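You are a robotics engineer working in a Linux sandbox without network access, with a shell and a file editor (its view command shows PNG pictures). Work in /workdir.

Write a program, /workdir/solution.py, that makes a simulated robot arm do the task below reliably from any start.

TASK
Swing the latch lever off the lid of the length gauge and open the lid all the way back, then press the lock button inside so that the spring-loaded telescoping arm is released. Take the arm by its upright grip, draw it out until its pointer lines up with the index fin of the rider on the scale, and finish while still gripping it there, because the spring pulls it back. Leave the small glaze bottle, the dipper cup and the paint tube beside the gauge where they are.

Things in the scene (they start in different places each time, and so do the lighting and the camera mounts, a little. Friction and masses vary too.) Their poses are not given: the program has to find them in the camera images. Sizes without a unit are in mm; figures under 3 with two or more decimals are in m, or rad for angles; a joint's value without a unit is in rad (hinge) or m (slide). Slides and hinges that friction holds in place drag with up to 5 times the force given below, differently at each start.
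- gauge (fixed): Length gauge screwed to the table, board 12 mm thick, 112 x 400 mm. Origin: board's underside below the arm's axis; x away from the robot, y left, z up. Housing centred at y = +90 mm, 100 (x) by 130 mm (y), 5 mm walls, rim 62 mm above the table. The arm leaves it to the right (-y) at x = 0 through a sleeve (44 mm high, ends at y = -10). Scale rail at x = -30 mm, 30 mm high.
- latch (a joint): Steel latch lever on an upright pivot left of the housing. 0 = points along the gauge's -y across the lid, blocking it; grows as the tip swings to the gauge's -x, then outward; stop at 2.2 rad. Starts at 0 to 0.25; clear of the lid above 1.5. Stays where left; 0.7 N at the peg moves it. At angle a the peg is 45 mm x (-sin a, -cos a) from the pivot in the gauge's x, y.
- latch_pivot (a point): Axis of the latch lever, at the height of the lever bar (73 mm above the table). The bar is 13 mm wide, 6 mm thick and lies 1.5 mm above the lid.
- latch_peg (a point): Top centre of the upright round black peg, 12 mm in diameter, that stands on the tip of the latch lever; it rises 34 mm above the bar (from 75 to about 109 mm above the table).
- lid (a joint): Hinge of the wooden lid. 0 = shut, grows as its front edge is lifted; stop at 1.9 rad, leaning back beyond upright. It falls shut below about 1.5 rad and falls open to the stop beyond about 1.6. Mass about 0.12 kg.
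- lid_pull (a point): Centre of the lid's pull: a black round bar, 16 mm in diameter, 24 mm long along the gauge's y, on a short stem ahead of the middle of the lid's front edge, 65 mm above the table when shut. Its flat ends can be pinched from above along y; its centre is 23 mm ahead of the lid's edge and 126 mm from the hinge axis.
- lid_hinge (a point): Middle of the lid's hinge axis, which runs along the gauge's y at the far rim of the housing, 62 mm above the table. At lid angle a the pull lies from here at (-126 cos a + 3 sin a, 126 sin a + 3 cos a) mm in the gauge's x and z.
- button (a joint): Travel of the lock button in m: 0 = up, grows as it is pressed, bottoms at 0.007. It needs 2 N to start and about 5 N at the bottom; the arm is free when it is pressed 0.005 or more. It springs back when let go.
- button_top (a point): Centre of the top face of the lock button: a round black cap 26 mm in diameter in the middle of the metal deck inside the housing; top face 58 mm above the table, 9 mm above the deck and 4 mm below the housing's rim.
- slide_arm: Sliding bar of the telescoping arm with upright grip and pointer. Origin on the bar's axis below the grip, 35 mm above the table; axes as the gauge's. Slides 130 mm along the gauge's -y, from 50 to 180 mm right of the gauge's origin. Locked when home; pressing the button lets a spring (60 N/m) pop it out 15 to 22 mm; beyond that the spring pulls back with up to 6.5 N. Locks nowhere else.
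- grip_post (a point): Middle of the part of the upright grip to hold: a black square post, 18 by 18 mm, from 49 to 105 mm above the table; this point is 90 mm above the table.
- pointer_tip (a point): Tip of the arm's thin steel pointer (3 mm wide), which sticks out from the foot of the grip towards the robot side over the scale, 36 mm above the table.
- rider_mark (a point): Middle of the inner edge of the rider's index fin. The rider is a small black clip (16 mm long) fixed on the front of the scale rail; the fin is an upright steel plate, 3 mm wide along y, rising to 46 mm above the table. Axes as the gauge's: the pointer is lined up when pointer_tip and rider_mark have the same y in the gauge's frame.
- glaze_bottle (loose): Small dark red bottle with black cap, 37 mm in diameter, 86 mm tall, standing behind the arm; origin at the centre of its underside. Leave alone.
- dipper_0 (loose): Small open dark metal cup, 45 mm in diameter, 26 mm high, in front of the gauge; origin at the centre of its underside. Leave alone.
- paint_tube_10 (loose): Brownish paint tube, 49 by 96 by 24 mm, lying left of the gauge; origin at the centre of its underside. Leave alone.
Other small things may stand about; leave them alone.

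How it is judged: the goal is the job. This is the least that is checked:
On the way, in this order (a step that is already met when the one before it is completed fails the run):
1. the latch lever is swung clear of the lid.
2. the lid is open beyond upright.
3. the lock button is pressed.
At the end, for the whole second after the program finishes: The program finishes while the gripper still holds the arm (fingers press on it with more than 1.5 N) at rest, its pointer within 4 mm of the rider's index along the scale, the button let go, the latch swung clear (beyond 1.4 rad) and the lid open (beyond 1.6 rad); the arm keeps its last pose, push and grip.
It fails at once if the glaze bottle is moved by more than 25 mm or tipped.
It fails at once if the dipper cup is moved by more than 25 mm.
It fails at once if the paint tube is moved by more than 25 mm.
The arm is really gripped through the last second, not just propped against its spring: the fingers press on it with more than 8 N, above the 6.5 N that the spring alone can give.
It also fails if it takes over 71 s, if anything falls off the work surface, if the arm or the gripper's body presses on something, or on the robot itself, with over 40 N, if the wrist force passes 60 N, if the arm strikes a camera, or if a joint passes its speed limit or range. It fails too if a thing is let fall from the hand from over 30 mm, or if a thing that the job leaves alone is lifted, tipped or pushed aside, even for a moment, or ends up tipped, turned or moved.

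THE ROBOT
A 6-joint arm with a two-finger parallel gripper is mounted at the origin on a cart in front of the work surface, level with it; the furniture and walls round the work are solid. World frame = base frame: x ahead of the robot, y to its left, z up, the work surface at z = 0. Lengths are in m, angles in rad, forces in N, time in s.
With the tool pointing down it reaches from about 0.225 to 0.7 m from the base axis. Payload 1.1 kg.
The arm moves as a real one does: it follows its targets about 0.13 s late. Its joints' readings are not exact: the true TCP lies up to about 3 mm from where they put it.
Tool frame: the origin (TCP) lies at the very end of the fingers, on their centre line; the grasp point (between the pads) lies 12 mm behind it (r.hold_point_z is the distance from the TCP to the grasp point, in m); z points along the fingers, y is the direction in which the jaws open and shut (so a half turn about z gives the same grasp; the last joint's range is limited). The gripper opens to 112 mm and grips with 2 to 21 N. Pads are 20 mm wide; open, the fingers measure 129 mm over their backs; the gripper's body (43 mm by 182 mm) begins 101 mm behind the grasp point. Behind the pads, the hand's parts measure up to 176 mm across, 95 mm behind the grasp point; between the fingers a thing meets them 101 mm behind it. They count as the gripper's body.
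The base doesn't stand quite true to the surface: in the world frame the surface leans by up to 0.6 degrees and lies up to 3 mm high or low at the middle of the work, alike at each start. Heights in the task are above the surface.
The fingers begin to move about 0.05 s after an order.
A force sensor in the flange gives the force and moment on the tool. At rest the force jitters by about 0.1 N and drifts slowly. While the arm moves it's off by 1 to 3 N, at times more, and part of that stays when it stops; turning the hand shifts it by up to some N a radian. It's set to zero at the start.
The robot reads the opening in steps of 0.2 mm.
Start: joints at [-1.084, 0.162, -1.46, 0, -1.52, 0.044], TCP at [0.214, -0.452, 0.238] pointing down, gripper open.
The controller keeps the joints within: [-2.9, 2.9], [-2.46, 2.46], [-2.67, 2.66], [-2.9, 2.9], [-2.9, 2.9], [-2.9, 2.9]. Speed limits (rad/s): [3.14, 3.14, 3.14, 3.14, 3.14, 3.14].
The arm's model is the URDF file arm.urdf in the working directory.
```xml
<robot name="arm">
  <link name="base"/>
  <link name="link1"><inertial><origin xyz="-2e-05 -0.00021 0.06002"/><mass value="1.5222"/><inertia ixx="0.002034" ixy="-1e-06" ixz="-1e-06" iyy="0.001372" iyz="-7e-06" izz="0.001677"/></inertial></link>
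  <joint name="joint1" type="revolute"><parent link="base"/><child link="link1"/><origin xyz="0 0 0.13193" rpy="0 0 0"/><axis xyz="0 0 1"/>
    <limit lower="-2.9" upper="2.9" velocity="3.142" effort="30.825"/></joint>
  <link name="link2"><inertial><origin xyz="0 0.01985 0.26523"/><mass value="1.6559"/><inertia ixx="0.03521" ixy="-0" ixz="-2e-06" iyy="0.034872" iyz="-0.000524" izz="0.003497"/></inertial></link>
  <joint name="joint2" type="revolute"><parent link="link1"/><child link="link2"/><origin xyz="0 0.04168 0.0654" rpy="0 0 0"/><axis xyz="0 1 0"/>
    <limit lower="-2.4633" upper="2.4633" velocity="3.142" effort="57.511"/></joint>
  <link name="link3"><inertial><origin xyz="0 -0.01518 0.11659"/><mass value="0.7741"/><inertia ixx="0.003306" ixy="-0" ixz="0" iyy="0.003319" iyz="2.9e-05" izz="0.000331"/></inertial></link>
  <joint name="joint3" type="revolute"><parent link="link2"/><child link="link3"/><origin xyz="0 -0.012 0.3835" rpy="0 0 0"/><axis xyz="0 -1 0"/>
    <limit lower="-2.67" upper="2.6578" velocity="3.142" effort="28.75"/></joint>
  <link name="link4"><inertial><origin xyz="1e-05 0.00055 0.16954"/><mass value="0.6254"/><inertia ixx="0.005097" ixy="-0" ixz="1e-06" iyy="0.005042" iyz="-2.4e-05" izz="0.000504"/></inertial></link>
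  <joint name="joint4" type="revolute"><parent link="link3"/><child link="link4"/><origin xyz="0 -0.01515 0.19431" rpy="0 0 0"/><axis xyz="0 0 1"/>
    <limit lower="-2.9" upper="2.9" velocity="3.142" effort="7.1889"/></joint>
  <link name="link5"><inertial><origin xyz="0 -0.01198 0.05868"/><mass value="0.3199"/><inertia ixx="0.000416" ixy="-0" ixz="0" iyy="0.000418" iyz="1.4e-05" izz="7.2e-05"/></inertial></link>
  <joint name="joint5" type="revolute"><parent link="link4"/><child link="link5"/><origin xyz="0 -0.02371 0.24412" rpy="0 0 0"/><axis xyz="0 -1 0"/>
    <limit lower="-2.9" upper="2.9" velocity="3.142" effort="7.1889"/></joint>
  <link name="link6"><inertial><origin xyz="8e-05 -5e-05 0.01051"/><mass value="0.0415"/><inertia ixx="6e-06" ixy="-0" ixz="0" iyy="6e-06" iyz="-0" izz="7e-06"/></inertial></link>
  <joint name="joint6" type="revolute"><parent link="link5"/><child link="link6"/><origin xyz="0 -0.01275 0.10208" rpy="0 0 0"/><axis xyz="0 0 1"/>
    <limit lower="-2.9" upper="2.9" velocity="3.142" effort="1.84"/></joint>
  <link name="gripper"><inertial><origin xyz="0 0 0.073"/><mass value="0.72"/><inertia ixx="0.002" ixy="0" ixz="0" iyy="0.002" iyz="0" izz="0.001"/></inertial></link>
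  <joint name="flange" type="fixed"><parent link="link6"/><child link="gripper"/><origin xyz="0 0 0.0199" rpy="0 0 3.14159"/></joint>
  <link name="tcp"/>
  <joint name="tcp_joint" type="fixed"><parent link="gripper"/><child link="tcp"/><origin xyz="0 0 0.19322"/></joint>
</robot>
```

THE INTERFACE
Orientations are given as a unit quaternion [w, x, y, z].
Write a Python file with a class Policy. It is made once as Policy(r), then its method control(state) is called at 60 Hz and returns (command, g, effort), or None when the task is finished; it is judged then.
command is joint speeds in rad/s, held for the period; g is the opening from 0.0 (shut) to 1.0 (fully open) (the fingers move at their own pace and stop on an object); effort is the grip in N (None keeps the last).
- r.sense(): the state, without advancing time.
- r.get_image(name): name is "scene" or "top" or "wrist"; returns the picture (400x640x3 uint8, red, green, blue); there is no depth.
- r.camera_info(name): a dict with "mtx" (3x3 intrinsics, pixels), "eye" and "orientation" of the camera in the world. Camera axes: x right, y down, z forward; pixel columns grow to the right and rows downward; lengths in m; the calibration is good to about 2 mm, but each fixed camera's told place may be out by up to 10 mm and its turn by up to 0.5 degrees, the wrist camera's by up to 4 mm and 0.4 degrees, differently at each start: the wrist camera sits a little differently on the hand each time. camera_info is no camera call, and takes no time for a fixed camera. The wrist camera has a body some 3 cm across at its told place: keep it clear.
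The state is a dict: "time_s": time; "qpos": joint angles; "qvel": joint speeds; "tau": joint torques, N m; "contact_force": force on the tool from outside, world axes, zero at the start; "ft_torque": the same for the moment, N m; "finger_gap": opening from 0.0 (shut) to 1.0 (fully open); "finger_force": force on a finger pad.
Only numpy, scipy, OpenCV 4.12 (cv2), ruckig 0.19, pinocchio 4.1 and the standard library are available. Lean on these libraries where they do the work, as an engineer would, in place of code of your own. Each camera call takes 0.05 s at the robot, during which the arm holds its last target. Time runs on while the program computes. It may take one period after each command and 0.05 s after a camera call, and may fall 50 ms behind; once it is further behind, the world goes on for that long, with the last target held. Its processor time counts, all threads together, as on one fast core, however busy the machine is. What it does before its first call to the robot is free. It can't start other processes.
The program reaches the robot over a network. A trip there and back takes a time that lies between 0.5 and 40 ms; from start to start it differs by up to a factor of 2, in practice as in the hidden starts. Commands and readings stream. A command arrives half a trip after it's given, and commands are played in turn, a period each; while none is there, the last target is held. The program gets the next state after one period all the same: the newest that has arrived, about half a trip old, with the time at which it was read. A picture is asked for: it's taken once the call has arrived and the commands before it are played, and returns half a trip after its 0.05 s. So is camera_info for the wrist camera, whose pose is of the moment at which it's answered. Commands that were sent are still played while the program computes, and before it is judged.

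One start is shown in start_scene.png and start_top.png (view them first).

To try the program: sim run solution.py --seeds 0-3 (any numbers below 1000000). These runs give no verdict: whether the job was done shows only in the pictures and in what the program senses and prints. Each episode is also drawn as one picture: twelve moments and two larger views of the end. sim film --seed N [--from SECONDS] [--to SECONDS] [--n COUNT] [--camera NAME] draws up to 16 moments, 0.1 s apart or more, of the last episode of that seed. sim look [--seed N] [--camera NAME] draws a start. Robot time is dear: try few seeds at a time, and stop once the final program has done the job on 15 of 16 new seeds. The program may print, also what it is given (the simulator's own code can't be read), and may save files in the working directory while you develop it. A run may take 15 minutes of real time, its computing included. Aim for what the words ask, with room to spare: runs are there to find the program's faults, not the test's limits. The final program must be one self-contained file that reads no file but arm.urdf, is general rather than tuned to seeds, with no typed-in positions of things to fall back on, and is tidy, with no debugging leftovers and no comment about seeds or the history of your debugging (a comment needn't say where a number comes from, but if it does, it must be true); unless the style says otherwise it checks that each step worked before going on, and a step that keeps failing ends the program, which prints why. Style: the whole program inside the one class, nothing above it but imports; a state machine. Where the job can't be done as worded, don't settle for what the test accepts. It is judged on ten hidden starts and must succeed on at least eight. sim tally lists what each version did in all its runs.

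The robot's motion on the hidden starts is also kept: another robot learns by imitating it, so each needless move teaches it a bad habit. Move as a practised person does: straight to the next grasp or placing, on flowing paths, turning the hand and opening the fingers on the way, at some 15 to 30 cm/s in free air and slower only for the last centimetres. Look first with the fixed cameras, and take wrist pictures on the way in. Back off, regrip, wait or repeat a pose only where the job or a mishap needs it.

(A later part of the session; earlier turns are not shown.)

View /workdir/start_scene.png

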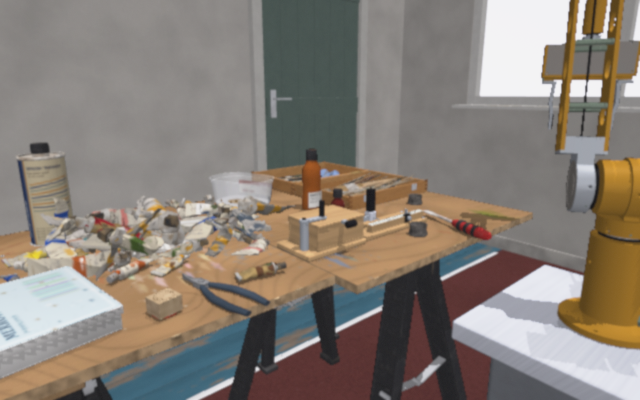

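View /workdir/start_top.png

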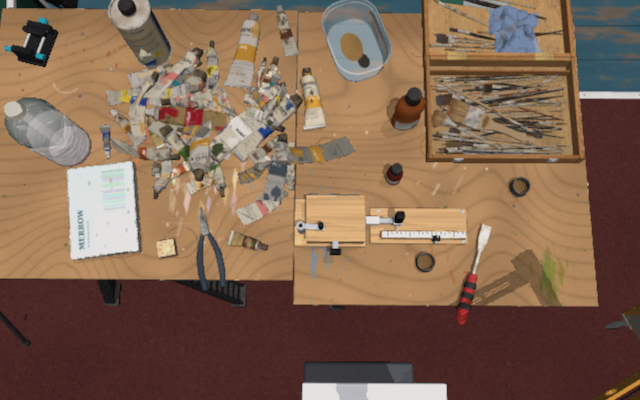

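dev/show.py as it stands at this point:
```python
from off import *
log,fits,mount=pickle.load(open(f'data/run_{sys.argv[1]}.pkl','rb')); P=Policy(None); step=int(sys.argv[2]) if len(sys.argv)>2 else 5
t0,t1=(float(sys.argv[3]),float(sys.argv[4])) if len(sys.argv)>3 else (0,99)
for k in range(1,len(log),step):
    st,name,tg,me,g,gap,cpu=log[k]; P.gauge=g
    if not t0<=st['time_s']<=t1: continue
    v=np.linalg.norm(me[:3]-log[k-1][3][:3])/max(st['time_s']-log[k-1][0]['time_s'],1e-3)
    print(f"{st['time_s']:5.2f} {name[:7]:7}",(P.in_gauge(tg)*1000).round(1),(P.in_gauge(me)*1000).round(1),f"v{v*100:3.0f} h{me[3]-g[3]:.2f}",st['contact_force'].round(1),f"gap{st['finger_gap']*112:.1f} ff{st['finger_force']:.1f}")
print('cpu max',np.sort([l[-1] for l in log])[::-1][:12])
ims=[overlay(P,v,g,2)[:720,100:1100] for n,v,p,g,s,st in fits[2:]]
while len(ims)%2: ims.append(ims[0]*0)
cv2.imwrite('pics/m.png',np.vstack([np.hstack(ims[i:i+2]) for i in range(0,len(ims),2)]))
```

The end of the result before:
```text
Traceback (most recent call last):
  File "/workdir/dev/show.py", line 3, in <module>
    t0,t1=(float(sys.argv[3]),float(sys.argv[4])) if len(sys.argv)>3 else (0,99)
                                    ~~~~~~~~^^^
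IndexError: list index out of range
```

```bash
cd /workdir; python dev/show.py 218275477 5 2 99
```

View /workdir/pics/m.png

```text
 2.03 approac [-130.2  -74.6  165.5] [-151.8 -112.1  175. ] v 29 h-0.06 [-5.5 -2.3  0.3] gap40.1 ff0.0
 2.12 approac [-118.9  -53.6  161.5] [-141.8  -91.   169.6] v 29 h0.01 [-7.2 -3.2  0.5] gap40.1 ff0.0
 2.27 approac [-107.6  -32.6  157.5] [-124.2  -59.6  163.3] v 15 h0.12 [-7.2 -3.7  0.5] gap40.1 ff0.0
 2.35 approac [-96.3 -11.6 153.5] [-119.   -47.8  160.7] v 18 h0.16 [-7.5 -6.  -0.4] gap40.1 ff0.0
 2.43 swing_l [-78.7  10.7 150.2] [-102.6  -27.2  158.5] v 27 h0.20 [-7.  -4.7 -0.5] gap40.1 ff0.0
 2.52 swing_l [-69.1  31.4 146.1] [-91.5  -7.7 154.5] v 28 h0.26 [-7.8 -5.1 -0.2] gap40.1 ff0.0
 2.60 swing_l [-61.   52.1 142.1] [-79.7  12.4 150.3] v 29 h0.33 [-7.8 -5.6 -0.2] gap40.1 ff0.0
 2.68 swing_l [-51.2  72.7 138. ] [-69.7  33.1 146.4] v 27 h0.40 [-7.7 -5.5 -0.6] gap40.1 ff0.0
 2.77 swing_l [-40.5  91.9 134.1] [-61.2  53.8 142.4] v 27 h0.48 [-6.8 -4.6 -0.9] gap40.1 ff0.0
 2.85 swing_l [-32.2 106.9 131. ] [-52.5  74.3 138.4] v 28 h0.55 [-7.4 -7.   0.3] gap40.1 ff0.0
 2.93 swing_l [-26.8 116.5 129.1] [-41.3  94.4 134.7] v 26 h0.61 [-6.4 -4.7 -0.5] gap40.1 ff0.0
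 3.08 swing_l [-24.4 120.8 128. ] [-30.2 114.6 130.3] v  9 h0.68 [-6.9 -5.9 -0.1] gap40.1 ff0.0
 3.17 swing_l [-25.3 121.6 125.7] [-29.2 118.7 129.5] v  5 h0.69 [-7.8 -6.9 -0.5] gap40.1 ff0.0
 3.25 swing_l [-24.1 121.4 119.9] [-27.1 120.9 128.2] v  4 h0.70 [-7.5 -7.1  0.6] gap40.1 ff0.0
 3.33 swing_l [-24.  121.5 113.2] [-25.3 121.4 124.7] v  5 h0.70 [-7.5 -7.  -0.1] gap40.1 ff0.0
 3.42 swing_l [-24.  121.5 106.6] [-23.2 121.9 120.6] v  7 h0.70 [-7.9 -6.9  0.7] gap40.1 ff0.0
 3.50 swing_l [-23.9 121.6  99.9] [-22.1 122.1 114.1] v  8 h0.70 [-7.2 -6.3  0.1] gap40.1 ff0.0
 3.58 swing_l [-23.9 121.6  93.4] [-22.9 121.9 106.8] v  9 h0.70 [-7.3 -6.9  0.3] gap40.1 ff0.0
 3.67 swing_l [-23.9 121.7  88.9] [-23.5 121.7  99.6] v  9 h0.70 [-7.5 -6.8  0. ] gap40.1 ff0.0
 3.75 swing_l [-23.9 121.7  88. ] [-23.8 121.5  93.4] v  6 h0.70 [-7.3 -6.6 -0.5] gap40.1 ff0.0
 3.83 swing_l [-23.9 121.7  88. ] [-24.1 121.4  89.9] v  3 h0.70 [-7.3 -7.   0.2] gap40.1 ff0.0
 3.92 swing_l [-23.9 121.7  88. ] [-23.9 121.4  88.8] v  1 h0.70 [-7.4 -6.7 -0.1] gap35.5 ff0.0
 4.00 swing_l [-23.9 121.7  88. ] [-23.8 121.5  88.6] v  0 h0.70 [-7.8 -6.6  0.2] gap25.5 ff0.0
 4.08 swing_l [-23.9 121.7  88. ] [-23.7 121.5  88.5] v  0 h0.70 [-7.6 -6.8  0.3] gap14.3 ff0.0
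 4.17 swing_l [-24.2 121.7  88. ] [-24.  121.7  88.5] v  0 h0.70 [-7.7 -6.4  1. ] gap11.9 ff8.0
 4.25 swing_l [-27.3 122.1  88. ] [-24.  121.8  88.5] v  0 h0.70 [-7.4 -6.3  1. ] gap11.9 ff8.0
 4.33 swing_l [-34.1 123.8  88. ] [-24.  121.7  88.4] v  0 h0.69 [-7.4 -6.8  3.2] gap11.9 ff8.0
 4.42 swing_l [-41.7 127.1  88. ] [-26.1 122.   88.5] v  4 h0.65 [-4.6 -5.4  1.2] gap11.9 ff8.0
 4.50 swing_l [-48.6 131.8  88. ] [-30.3 122.8  88.5] v  6 h0.58 [-1.2 -5.5 -0.8] gap11.9 ff8.0
 4.58 swing_l [-54.5 137.6  88. ] [-36.8 124.5  88.5] v  9 h0.51 [-1.5 -6.4 -1. ] gap11.9 ff8.0
 4.67 swing_l [-59.3 144.5  88. ] [-43.8 127.5  88.5] v  9 h0.44 [-2.9 -8.9 -0.2] gap11.9 ff8.0
 4.75 swing_l [-62.6 152.1  88. ] [-50.2 131.5  88.4] v  9 h0.37 [ -4.8 -10.9   2.3] gap11.9 ff8.0
 4.83 swing_l [-64.6 160.2  88. ] [-56.5 137.   88.4] v 11 h0.30 [-4.9 -9.9  1.9] gap11.9 ff8.0
 4.92 swing_l [-65.  168.5  88. ] [-61.4 143.1  88.3] v  9 h0.22 [ -7.8 -11.5   5.2] gap11.9 ff8.0
 5.00 swing_l [-63.9 176.2  88. ] [-65.3 150.   88.2] v 10 h0.15 [-10.6 -12.2   7. ] gap11.9 ff8.0
 5.08 swing_l [-62.8 180.3  88. ] [-67.6 157.5  87.9] v  9 h0.08 [-12.4 -10.6   7.5] gap11.9 ff8.0
 5.17 swing_l [-62.6 181.   88. ] [-68.1 164.7  87.6] v  8 h0.03 [-13.5  -9.9   7.4] gap11.9 ff8.0
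 5.25 swing_l [-62.6 181.   88. ] [-67.7 169.1  87.5] v  4 h0.00 [-12.7  -8.8   7.3] gap11.9 ff8.0
 5.33 swing_l [-62.6 181.   88. ] [-67.5 170.8  87.4] v  1 h-0.01 [-12.2  -7.7   6.7] gap11.9 ff8.0
 5.42 swing_l [-62.6 181.   88. ] [-65.8 172.6  86.6] v  5 h-0.01 [-6.7 -4.4 -0.2] gap14.8 ff0.7
 5.50 swing_l [-62.6 181.   88.3] [-64.3 176.9  86.4] v  6 h-0.01 [-6.9 -3.2 -0.4] gap24.3 ff0.0
 5.58 swing_l [-62.6 181.1  91.4] [-62.6 180.1  87.1] v  3 h-0.01 [-6.6 -3.  -0.1] gap35.2 ff0.0
 5.67 swing_l [-62.6 181.1  99.5] [-63.4 182.1  88.3] v  3 h-0.00 [-6.4 -2.3 -0. ] gap44.9 ff0.0
 5.75 swing_l [-62.6 181.2 110.4] [-63.8 181.8  91.8] v  7 h0.00 [-6.2 -2.9 -1. ] gap47.4 ff0.0
 5.83 open_li [-62.6 180.9 120.5] [-63.6 181.5 100.3] v 12 h0.00 [-6.2 -2.8 -1.1] gap47.8 ff0.0
 5.92 open_li [-63.1 177.9 126.5] [-62.7 181.7 111.2] v 13 h0.00 [-5.9 -3.  -0.1] gap48.1 ff0.0
 6.00 open_li [-64.4 169.3 128. ] [-62.7 181.7 120.6] v 10 h0.00 [-5.7 -1.7  0.3] gap48.1 ff0.0
 6.08 open_li [-66.5 154.7 128. ] [-63.2 176.9 126.2] v 10 h0.00 [-6.6 -1.3 -0.9] gap48.1 ff0.0
 6.17 open_li [-69.2 136.5 128. ] [-63.  167.1 129.6] v 15 h0.00 [-6.5 -1.7  0.7] gap48.1 ff0.0
 6.25 open_li [-71.9 118.2 128. ] [-65.6 151.5 129.9] v 21 h0.00 [-7.  -2.   0.1] gap48.1 ff0.0
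 6.33 open_li [-74.1 103.1 128. ] [-68.2 133.7 129.9] v 22 h0.00 [-6.8 -2.6  0.4] gap48.1 ff0.0
 6.42 open_li [-75.4  93.9 127.4] [-70.9 115.9 130. ] v 21 h0.00 [-7.3 -2.  -0.6] gap48.1 ff0.0
 6.50 open_li [-75.9  90.4 123.4] [-73.8  99.9 129.9] v 14 h-0.00 [-6.8 -4.1 -0.2] gap48.1 ff0.0
 6.65 open_li [-76.   90.  114.9] [-75.4  90.5 124.4] v  6 h-0.01 [-6.1 -2.6 -0.4] gap48.1 ff0.0
 6.73 open_li [-75.8  90.  105.4] [-75.1  89.7 122.2] v  5 h-0.00 [-6.3 -2.6  1. ] gap48.1 ff0.0
 6.82 open_li [-75.9  90.1  95. ] [-74.9  89.8 115.1] v 11 h-0.00 [-6.2 -2.7  0.4] gap48.1 ff0.0
 6.90 open_li [-75.9  90.1  85. ] [-75.4  89.9 104.9] v 13 h-0.00 [-6.8 -2.8  1.6] gap48.1 ff0.0
 6.98 open_li [-75.9  90.   75. ] [-75.8  90.   94.2] v 13 h-0.00 [-6.5 -2.5  0.6] gap48.1 ff0.0
 7.07 open_li [-76.   90.   65.2] [-75.9  90.1  83.8] v 12 h0.00 [-6.7 -2.6  0.7] gap48.1 ff0.0
 7.15 open_li [-76.   90.   57.8] [-76.   90.2  73.6] v 12 h0.00 [-6.3 -2.3  0.8] gap48.1 ff0.0
 7.23 open_li [-76.   90.   55.2] [-76.2  90.2  64.5] v 10 h0.00 [-6.2 -2.  -0.2] gap48.1 ff0.0
 7.32 open_li [-76.  90.  55.] [-76.4  90.1  58.5] v  5 h0.00 [-6.3 -2.7 -0.1] gap48.1 ff0.0
 7.40 open_li [-76.  90.  55.] [-76.3  90.2  56.2] v  2 h0.00 [-6.4 -2.8  0.4] gap47.6 ff0.0
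 7.48 open_li [-76.  90.  55.] [-75.9  90.2  55.6] v  0 h0.00 [-6.2 -2.6  0.2] gap39.6 ff0.0
 7.57 open_li [-76.  90.  55.] [-75.8  90.3  55.5] v  0 h0.00 [-6.2 -2.7  0.4] gap29.1 ff0.0
 7.65 open_li [-76.   90.   55.1] [-75.8  89.7  55.5] v  0 h0.00 [-6.9 -0.6  0.6] gap24.0 ff12.0
 7.73 open_li [-75.9  90.   57.4] [-75.8  89.7  55.5] v  0 h0.00 [-6.5 -1.7  0.7] gap24.0 ff12.0
 7.82 open_li [-75.4  90.   64.9] [-75.8  89.8  55.5] v  0 h0.00 [-6.3 -1.8  0.4] gap24.0 ff12.0
 7.90 open_li [-73.3  90.   78. ] [-75.8  89.7  56.9] v  5 h0.00 [-3.7 -1.3 -2.8] gap24.0 ff12.0
 7.98 open_li [-69.   90.   93.6] [-75.2  89.8  65.7] v 13 h0.00 [-4.5 -2.4 -3.1] gap24.0 ff12.0
 8.07 open_li [-62.4  90.  109. ] [-73.1  89.9  78.5] v 17 h0.00 [-5.6 -1.9 -2.9] gap24.0 ff12.0
 8.15 open_li [-53.9  90.  123.3] [-69.2  89.9  92.8] v 18 h0.00 [-6.8 -3.  -2.7] gap24.0 ff12.0
 8.23 open_li [-43.6  90.  136.4] [-62.8  90.  108. ] v 22 h0.00 [-6.4 -2.8 -2.2] gap24.0 ff12.0
 8.32 open_li [-31.7  90.  148. ] [-54.1  90.  122.9] v 20 h0.00 [-6.4 -2.9 -2.6] gap24.0 ff12.0
 8.40 open_li [-18.3  90.  157.9] [-44.2  90.  135.8] v 19 h0.00 [-6.5 -2.9 -2.5] gap24.0 ff12.0
 8.48 open_li [ -3.8  90.  166. ] [-33.   90.  146.9] v 19 h0.00 [-7.3 -3.1 -2.1] gap24.0 ff12.0
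 8.57 open_li [ 11.7  90.  172.1] [-20.3  90.  156.8] v 20 h0.00 [-8.1 -3.3 -1.2] gap24.0 ff12.0
 8.65 open_li [ 27.9  90.  176.1] [ -5.5  90.  165.3] v 21 h-0.00 [-9.1 -4.5 -0. ] gap24.0 ff12.0
 8.73 open_li [ 44.5  90.  177.9] [ 10.5  89.9 171.9] v 21 h-0.00 [-8.2 -3.   1.7] gap24.0 ff12.0
 8.82 open_li [ 61.1  90.  177.5] [ 27.1  89.9 176.3] v 21 h-0.00 [-9.  -2.8  1. ] gap24.0 ff12.0
 8.90 open_li [ 76.2  90.  175.3] [ 44.1  89.8 178.4] v 20 h-0.00 [-8.5 -3.6  1.9] gap24.0 ff12.0
 8.98 open_li [ 86.6  90.  172.6] [ 60.7  89.7 178.3] v 19 h-0.00 [-8.1 -3.2  3.2] gap24.0 ff12.0
 9.07 open_li [ 91.   90.  171.2] [ 74.5  89.6 176.5] v 15 h-0.00 [-7.5 -3.4  2.8] gap24.0 ff12.0
 9.15 open_li [ 91.8  90.  170.9] [ 83.5  89.5 174.5] v  9 h-0.00 [-6.5 -2.8  2.8] gap24.0 ff12.0
 9.23 open_li [ 91.8  90.  170.9] [ 88.2  89.5 173.2] v  4 h-0.00 [-7.  -3.   2.6] gap24.0 ff12.0
 9.32 open_li [ 91.8  90.  170.9] [ 90.1  89.5 172.6] v  2 h-0.00 [-6.8 -3.2  2.6] gap24.0 ff12.0
 9.40 open_li [ 91.8  90.  170.9] [ 91.1  89.7 171.9] v  3 h-0.00 [-6.7 -3.1  0.7] gap25.5 ff0.0
 9.48 press_b [ 91.5  90.  170.9] [ 92.1  90.5 170.5] v  2 h0.00 [-6.6 -2.8  0.2] gap34.5 ff0.0
 9.57 press_b [ 88.4  90.  171.1] [ 92.1  91.1 170.2] v  1 h0.00 [-6.6 -2.9  0.1] gap39.1 ff0.0
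 9.65 press_b [ 79.7  90.  171.6] [ 91.5  91.6 170.1] v  1 h0.00 [-5.8 -3.2  0.2] gap39.8 ff0.0
 9.73 press_b [ 65.   90.  172.4] [ 86.5  91.2 169.7] v  8 h0.00 [-5.3 -2.5 -0.3] gap40.1 ff0.0
 9.82 press_b [ 46.6  90.  173.4] [ 76.6  89.9 170.3] v 14 h0.00 [-5.1 -2.3 -0.4] gap40.1 ff0.0
 9.90 press_b [ 28.2  90.  174.4] [ 62.1  88.  171.6] v 19 h-0.00 [-6.1 -2.9 -0.4] gap40.1 ff0.0
10.05 press_b [ 13.1  90.  174.2] [ 29.8  89.  174.3] v 22 h-0.00 [-8.8 -2.4  0.5] gap40.1 ff0.0
10.13 press_b [  3.1  90.4 169.4] [ 20.8  92.1 174.2] v  8 h0.00 [-5.7 -1.4 -0.6] gap38.4 ff0.0
10.22 press_b [ -0.   90.  158.5] [ 11.4  91.2 172.6] v 14 h0.00 [-6.6 -2.4  0.4] gap29.6 ff0.0
10.30 press_b [ -0.3  90.  142.2] [  4.1  91.  166.5] v 11 h0.00 [-6.1 -2.9  1.3] gap18.9 ff0.0
10.38 press_b [ -0.3  90.  124. ] [  1.3  91.  154.9] v 16 h0.00 [-6.5 -2.5 -0.1] gap7.8 ff0.0
10.47 press_b [ -0.2  90.  105.6] [  0.5  91.  140.5] v 19 h0.00 [-5.8 -2.   0.8] gap1.5 ff0.0
10.55 press_b [-0.1 90.  87.7] [  0.2  90.9 123.2] v 21 h0.00 [-6.1 -2.7  0.9] gap0.5 ff0.0
10.63 press_b [-0.1 90.  72.8] [  0.1  90.9 105.1] v 22 h0.00 [-5.7 -3.6  0.5] gap0.5 ff0.0
10.72 press_b [-0.  90.  63.7] [-0.  90.8 88.2] v 19 h0.00 [-6.4 -3.   1.1] gap0.5 ff0.0
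10.80 press_b [-0.  90.  60.3] [-0.2 90.8 74.8] v 14 h0.00 [-6.9 -3.2 -0.1] gap0.5 ff0.0
10.88 press_b [-0.  90.  58.9] [-0.2 90.7 66.6] v  7 h0.00 [-6.5 -2.6  0.3] gap0.5 ff0.0
10.97 press_b [ 0.  90.  57.4] [ 0.1 90.7 62.6] v  4 h0.00 [-6.3 -2.5  0.1] gap0.5 ff0.0
11.05 press_b [ 0.  90.  55.9] [ 0.3 90.7 60.3] v  2 h0.00 [-6.1 -2.6  0.3] gap0.5 ff0.0
11.13 press_b [ 0.  90.  54.4] [ 0.3 90.7 58.4] v  2 h0.00 [-6.5 -3.1  0.2] gap0.5 ff0.0
11.22 press_b [-0.  90.  52.9] [ 0.2 90.7 56.6] v  2 h0.00 [-6.9 -2.4 -0.4] gap0.5 ff0.0
11.30 press_b [-0.  90.  51.4] [ 0.2 90.7 55.6] v  0 h0.00 [-7.5 -2.8  3.1] gap0.5 ff1.2
11.38 press_b [ 0.  90.  49.9] [ 0.2 90.7 54.3] v  2 h0.00 [-8.1 -2.9  3.3] gap0.5 ff1.5
11.47 press_b [-0.  90.  48.4] [ 0.2 90.7 52.7] v  2 h0.00 [-8.1 -2.8  3.4] gap0.5 ff1.8
11.55 press_b [-0.  90.  47.1] [ 0.2 90.6 51.1] v  2 h0.00 [-8.  -2.2  4.5] gap0.5 ff2.1
11.63 press_b [-0. 90. 47.] [ 0.2 90.6 49.4] v  2 h0.00 [-8.3 -2.4  5. ] gap0.5 ff2.1
11.72 press_b [-0. 90. 47.] [ 0.2 90.6 48.7] v  0 h0.00 [-8.7 -2.2  5.5] gap0.5 ff2.5
11.80 press_b [-0. 90. 47.] [ 0.2 90.6 48.7] v  0 h0.00 [-8.7 -2.1  6.7] gap0.5 ff3.1
11.88 press_b [-0. 90. 47.] [ 0.2 90.6 48.7] v  0 h0.00 [-9.1 -2.2  6.6] gap0.5 ff3.1
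11.97 press_b [-0.  90.  47.3] [ 0.2 90.6 48.7] v  0 h0.00 [-9.1 -2.   6.6] gap0.5 ff3.1
12.05 press_b [-0.  90.  50.4] [ 0.2 90.6 48.7] v  0 h0.00 [-9.2 -2.2  6.6] gap0.5 ff3.1
12.13 press_b [-0.  90.1 59.1] [ 0.2 90.6 48.7] v  0 h0.00 [-7.6 -1.9  5.3] gap0.5 ff2.5
12.22 press_b [-0.  90.2 73.6] [ 0.2 90.6 50.8] v  6 h0.00 [-6.8 -1.6  2.8] gap0.5 ff1.7
12.30 press_b [-0.1 90.3 90.8] [-1.1 90.  59.4] v 13 h0.00 [-6.6 -2.2 -1.2] gap0.5 ff0.0
12.38 press_b [ -0.1  90.5 107.4] [-4.2 88.6 72.3] v 18 h0.00 [-7.2 -2.3 -1.3] gap0.5 ff0.0
12.47 press_b [ -0.1  90.6 119.9] [-2.8 88.3 88.5] v 20 h-0.00 [-6.8 -1.7 -0. ] gap0.5 ff0.0
12.55 press_b [ -0.1  90.6 126.3] [ -0.7  88.5 103.8] v 17 h-0.00 [-6.2 -2.   0.6] gap0.5 ff0.0
12.63 press_b [ -0.1  90.6 128. ] [ -0.7  88.7 115.1] v 11 h-0.00 [-6.9 -2.3  0.4] gap0.5 ff0.0
12.78 press_b [ -0.1  90.6 128. ] [ -0.6  89.2 124.4] v  4 h-0.00 [-6.5 -2.4 -0.1] gap0.5 ff0.0
12.87 press_b [  0.1  90.3 127.9] [ -0.2  89.3 126. ] v  1 h-0.00 [-6.4 -2.7 -0.4] gap0.5 ff0.0
12.95 press_b [  0.   90.1 124.2] [ -0.2  89.6 126.8] v  1 h-0.00 [-6.4 -2.8 -0.4] gap0.5 ff0.0
13.03 press_b [  0.1  90.  112.9] [ -0.2  89.9 126.8] v  0 h-0.00 [-6.3 -2.7 -0.4] gap0.5 ff0.0
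13.12 press_b [ 0.  90.  97.1] [  1.2  90.1 124.1] v  8 h-0.00 [-6.7 -2.5  1.4] gap0.5 ff0.0
13.20 press_b [ 0.  90.  81.1] [  2.7  90.4 112.6] v 17 h-0.00 [-6.4 -2.6  1.1] gap0.5 ff0.0
13.28 press_b [ 0.  90.  68.5] [ 2.7 90.4 97.4] v 19 h-0.00 [-6.5 -2.8 -0.1] gap0.5 ff0.0
13.37 press_b [ 0.  90.  61.8] [ 1.8 90.2 82.8] v 16 h0.00 [-6.3 -2.3 -0.3] gap0.5 ff0.0
13.45 press_b [ 0.  90.  59.8] [ 0.6 90.  71.6] v 11 h0.00 [-6.7 -2.   0.6] gap0.5 ff0.0
13.53 press_b [ 0.  90.  58.3] [ 0.1 89.9 65.1] v  6 h0.00 [-6.5 -2.  -0.3] gap0.5 ff0.0
13.62 press_b [-0.  90.  56.8] [ 0.4 89.9 61.9] v  3 h0.00 [-6.4 -2.5  0.1] gap0.5 ff0.0
13.70 press_b [ 0.  90.  55.3] [ 0.4 90.  59.7] v  2 h0.00 [-6.2 -2.7  0.3] gap0.5 ff0.0
13.78 press_b [ 0.  90.  53.8] [ 0.4 90.  57.7] v  2 h0.00 [-6.3 -2.5  0.6] gap0.5 ff0.0
13.87 press_b [ 0.  90.  52.3] [ 0.3 90.  55.9] v  2 h0.00 [-6.7 -2.5  1.1] gap0.5 ff0.4
13.95 press_b [ 0.  90.  50.8] [ 0.3 90.  55. ] v  2 h0.00 [-7.9 -2.5  2.8] gap0.5 ff1.1
14.03 press_b [ 0.  90.  49.3] [ 0.3 90.  53.5] v  2 h0.00 [-7.8 -2.4  3.3] gap0.5 ff1.4
14.12 press_b [ 0.  90.  47.8] [ 0.3 90.  51.9] v  2 h0.00 [-7.7 -3.   4. ] gap0.5 ff1.7
14.20 press_b [ 0. 90. 47.] [ 0.3 89.9 50.4] v  2 h0.00 [-8.  -2.7  4.4] gap0.5 ff2.0
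14.28 press_b [ 0. 90. 47.] [ 0.3 89.9 49.1] v  1 h0.00 [-8.3 -2.9  4.8] gap0.5 ff2.2
14.37 press_b [ 0. 90. 47.] [ 0.3 89.9 48.9] v  0 h0.00 [-9.1 -3.   6.8] gap0.5 ff3.2
14.45 press_b [-0.  90.  47.1] [ 0.3 89.9 48.9] v  0 h0.00 [-9.3 -3.2  6.8] gap0.5 ff3.1
14.53 press_b [-0.  90.  49.4] [ 0.3 89.9 48.9] v  0 h0.00 [-8.9 -3.1  6.9] gap0.5 ff3.1
14.62 press_b [-0.  90.1 56.9] [ 0.3 89.9 48.9] v  0 h0.00 [-8.4 -3.   6.3] gap0.5 ff2.9
14.70 press_b [-0.  90.2 70.3] [ 0.3 90.  50.1] v  4 h0.00 [-6.4 -2.7  3.2] gap0.5 ff1.9
14.78 press_b [-0.  90.3 87.3] [-0.1 89.9 57.5] v 12 h0.00 [-5.3 -2.3  0.1] gap0.5 ff0.0
14.87 grip_po [ -0.   90.4 104.3] [-3.9 89.4 69.4] v 18 h-0.00 [-7.  -2.9 -1.7] gap0.5 ff0.0
14.95 grip_po [ -0.1  88.9 117.9] [-3.2 89.6 85.3] v 20 h-0.00 [-6.9 -2.8 -0.6] gap1.9 ff0.0
15.03 grip_po [ -0.1  82.7 125.5] [ -1.   90.2 101.1] v 18 h0.00 [-6.  -2.7 -0.2] gap10.7 ff0.0
15.12 grip_po [ -0.1  70.2 127.9] [ -0.8  87.9 113.3] v 13 h0.00 [-6.5 -1.7  0.1] gap21.6 ff0.0
15.20 grip_po [ -0.   51.6 128. ] [ -0.8  80.1 120.9] v 14 h0.00 [-6.5 -1.9  0.2] gap32.8 ff0.0
15.28 grip_po [ -0.   28.6 128. ] [ -0.5  66.3 124.6] v 20 h0.00 [-6.4 -1.4 -0.2] gap41.5 ff0.0
15.37 grip_po [ -0.    4.4 128. ] [  1.   47.2 127. ] v 25 h0.00 [-6.3 -2.1 -0.1] gap43.5 ff0.0
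15.45 grip_po [ -0.  -19.5 128. ] [  2.   24.7 128. ] v 28 h0.00 [-5.9 -1.3  0.6] gap44.0 ff0.0
15.53 grip_po [ -0.  -40.5 128. ] [  2.    0.9 128.1] v 29 h0.00 [-6.7 -2.5 -0.3] gap44.0 ff0.0
15.62 grip_po [ -0.  -55.8 128. ] [  0.9 -22.8 128.3] v 28 h-0.00 [-5.  -2.4  0.7] gap44.0 ff0.0
15.70 grip_po [ -0.  -64.8 128. ] [ -0.7 -44.8 128.1] v 22 h-0.01 [-6.4 -3.9  0.3] gap44.0 ff0.0
15.85 grip_po [  1.2 -68.2 128.2] [ -0.2 -64.1 128.7] v  6 h-0.01 [-6.6 -2.6  0.1] gap44.0 ff0.0
15.93 grip_po [  0.7 -68.  125. ] [  0.2 -67.4 128.7] v  3 h-0.01 [-6.2 -2.   0. ] gap44.0 ff0.0
16.02 grip_po [ -0.1 -67.2 118. ] [  0.6 -68.4 128. ] v  1 h-0.00 [-6.7 -2.2  0. ] gap44.0 ff0.0
16.10 grip_po [ -0.1 -67.1 110.5] [  1.7 -68.2 125.3] v  6 h-0.00 [-6.  -2.3  0.9] gap44.0 ff0.0
16.18 grip_po [ -0.1 -67.1 103. ] [  2.1 -67.9 118.4] v  9 h-0.00 [-6.3 -2.9  0.7] gap44.0 ff0.0
16.27 grip_po [ -0.1 -67.1  95.5] [  1.3 -67.3 110.4] v 10 h-0.00 [-6.2 -3.2  0.5] gap44.0 ff0.0
16.35 grip_po [ -0.1 -67.1  88. ] [  0.3 -66.6 102.4] v 10 h0.00 [-6.5 -3.   0.5] gap44.0 ff0.0
16.43 grip_po [ -0.  -67.1  80.9] [ -0.4 -65.8  94.6] v  9 h0.00 [-6.8 -3.5  0.6] gap44.0 ff0.0
16.52 grip_po [ -0.  -67.1  76.7] [ -0.2 -65.2  87. ] v  9 h0.00 [-6.5 -2.3  0.6] gap44.0 ff0.0
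16.60 grip_po [ -0.  -67.1  76. ] [ -0.1 -65.5  80.8] v  6 h0.00 [-6.5 -2.8  0.3] gap44.0 ff0.0
16.68 grip_po [  0.  -67.1  76. ] [ -0.3 -65.9  77.6] v  2 h0.00 [-6.9 -2.4 -0. ] gap44.0 ff0.0
16.77 grip_po [  0.  -67.1  76. ] [ -0.  -66.2  76.7] v  1 h0.00 [-6.7 -2.6  0.2] gap39.3 ff0.0
16.85 grip_po [  0.  -67.1  76. ] [  0.2 -66.3  76.6] v  0 h0.00 [-6.6 -2.3  0.4] gap29.4 ff0.0
16.93 grip_po [  0.  -67.1  76. ] [  0.2 -66.6  76.5] v  1 h0.00 [-6.2 -4.4  0.5] gap18.5 ff0.0
17.02 draw_ar [  0.  -67.7  76. ] [  0.2 -66.9  76.5] v  0 h0.00 [-6.4 -2.3  0.2] gap18.0 ff20.0
17.10 draw_ar [  0.  -71.7  76. ] [  0.2 -67.1  76.5] v  0 h0.00 [-6.3 -2.3  0.5] gap18.0 ff20.0
17.18 draw_ar [  0.  -80.2  76. ] [  0.2 -68.4  76.5] v  4 h0.00 [-6.5 -1.5  1.9] gap18.0 ff20.0
17.27 draw_ar [  0.  -90.1  76. ] [  0.2 -73.5  76.5] v  8 h0.00 [-6.  -0.8  3. ] gap18.0 ff20.0
17.35 draw_ar [   0.  -100.1   76. ] [  0.1 -81.5  76.6] v 11 h0.00 [-6.1 -0.4  2.7] gap18.0 ff20.0
17.43 draw_ar [   0.  -110.1   76. ] [  0.  -90.9  76.6] v 12 h0.00 [-6.4 -0.   2.6] gap18.0 ff20.0
17.52 draw_ar [  -0.  -119.6   76. ] [  -0.  -100.6   76.6] v 12 h0.00 [-6.3  1.4  2.8] gap18.0 ff20.0
17.60 draw_ar [   0.  -125.9   76. ] [  -0.1 -110.4   76.6] v 11 h0.00 [-7.1  1.4  3.4] gap18.0 ff20.0
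17.68 draw_ar [   0.  -127.6   76. ] [  -0.2 -119.    76.7] v  9 h0.00 [-7.9  1.6  4.8] gap18.0 ff20.0
17.77 draw_ar [   0.  -127.7   76. ] [  -0.2 -124.2   76.7] v  5 h0.00 [-7.9  1.3  4.9] gap18.0 ff20.0
17.85 draw_ar [   0.  -127.7   76. ] [  -0.2 -126.3   76.7] v  1 h0.00 [-7.6  1.8  4.8] gap18.0 ff20.0
17.93 draw_ar [   0.  -127.7   76. ] [  -0.2 -126.9   76.7] v  0 h0.00 [-7.4  1.7  5.3] gap18.0 ff20.0
18.02 draw_ar [   0.  -127.7   76. ] [  -0.2 -127.    76.7] v  0 h0.00 [-7.8  1.6  5. ] gap18.0 ff20.0
18.17 done    [   0.7 -128.1   75.6] [   0.5 -127.4   76.3] v  0 h0.00 [-7.4  1.8  5.2] gap18.0 ff20.0
cpu max [0.3353 0.034  0.0328 0.0249 0.0225 0.0225 0.0211 0.0202 0.019  0.0187 0.0171 0.016 ]
/workdir/solution.py:724: RuntimeWarning: divide by zero encountered in divide
  return np.stack([np.clip((red - blue) / (red + blue + 30) / 0.25, 0, 1),
/workdir/solution.py:724: RuntimeWarning: invalid value encountered in divide
  return np.stack([np.clip((red - blue) / (red + blue + 30) / 0.25, 0, 1),
```

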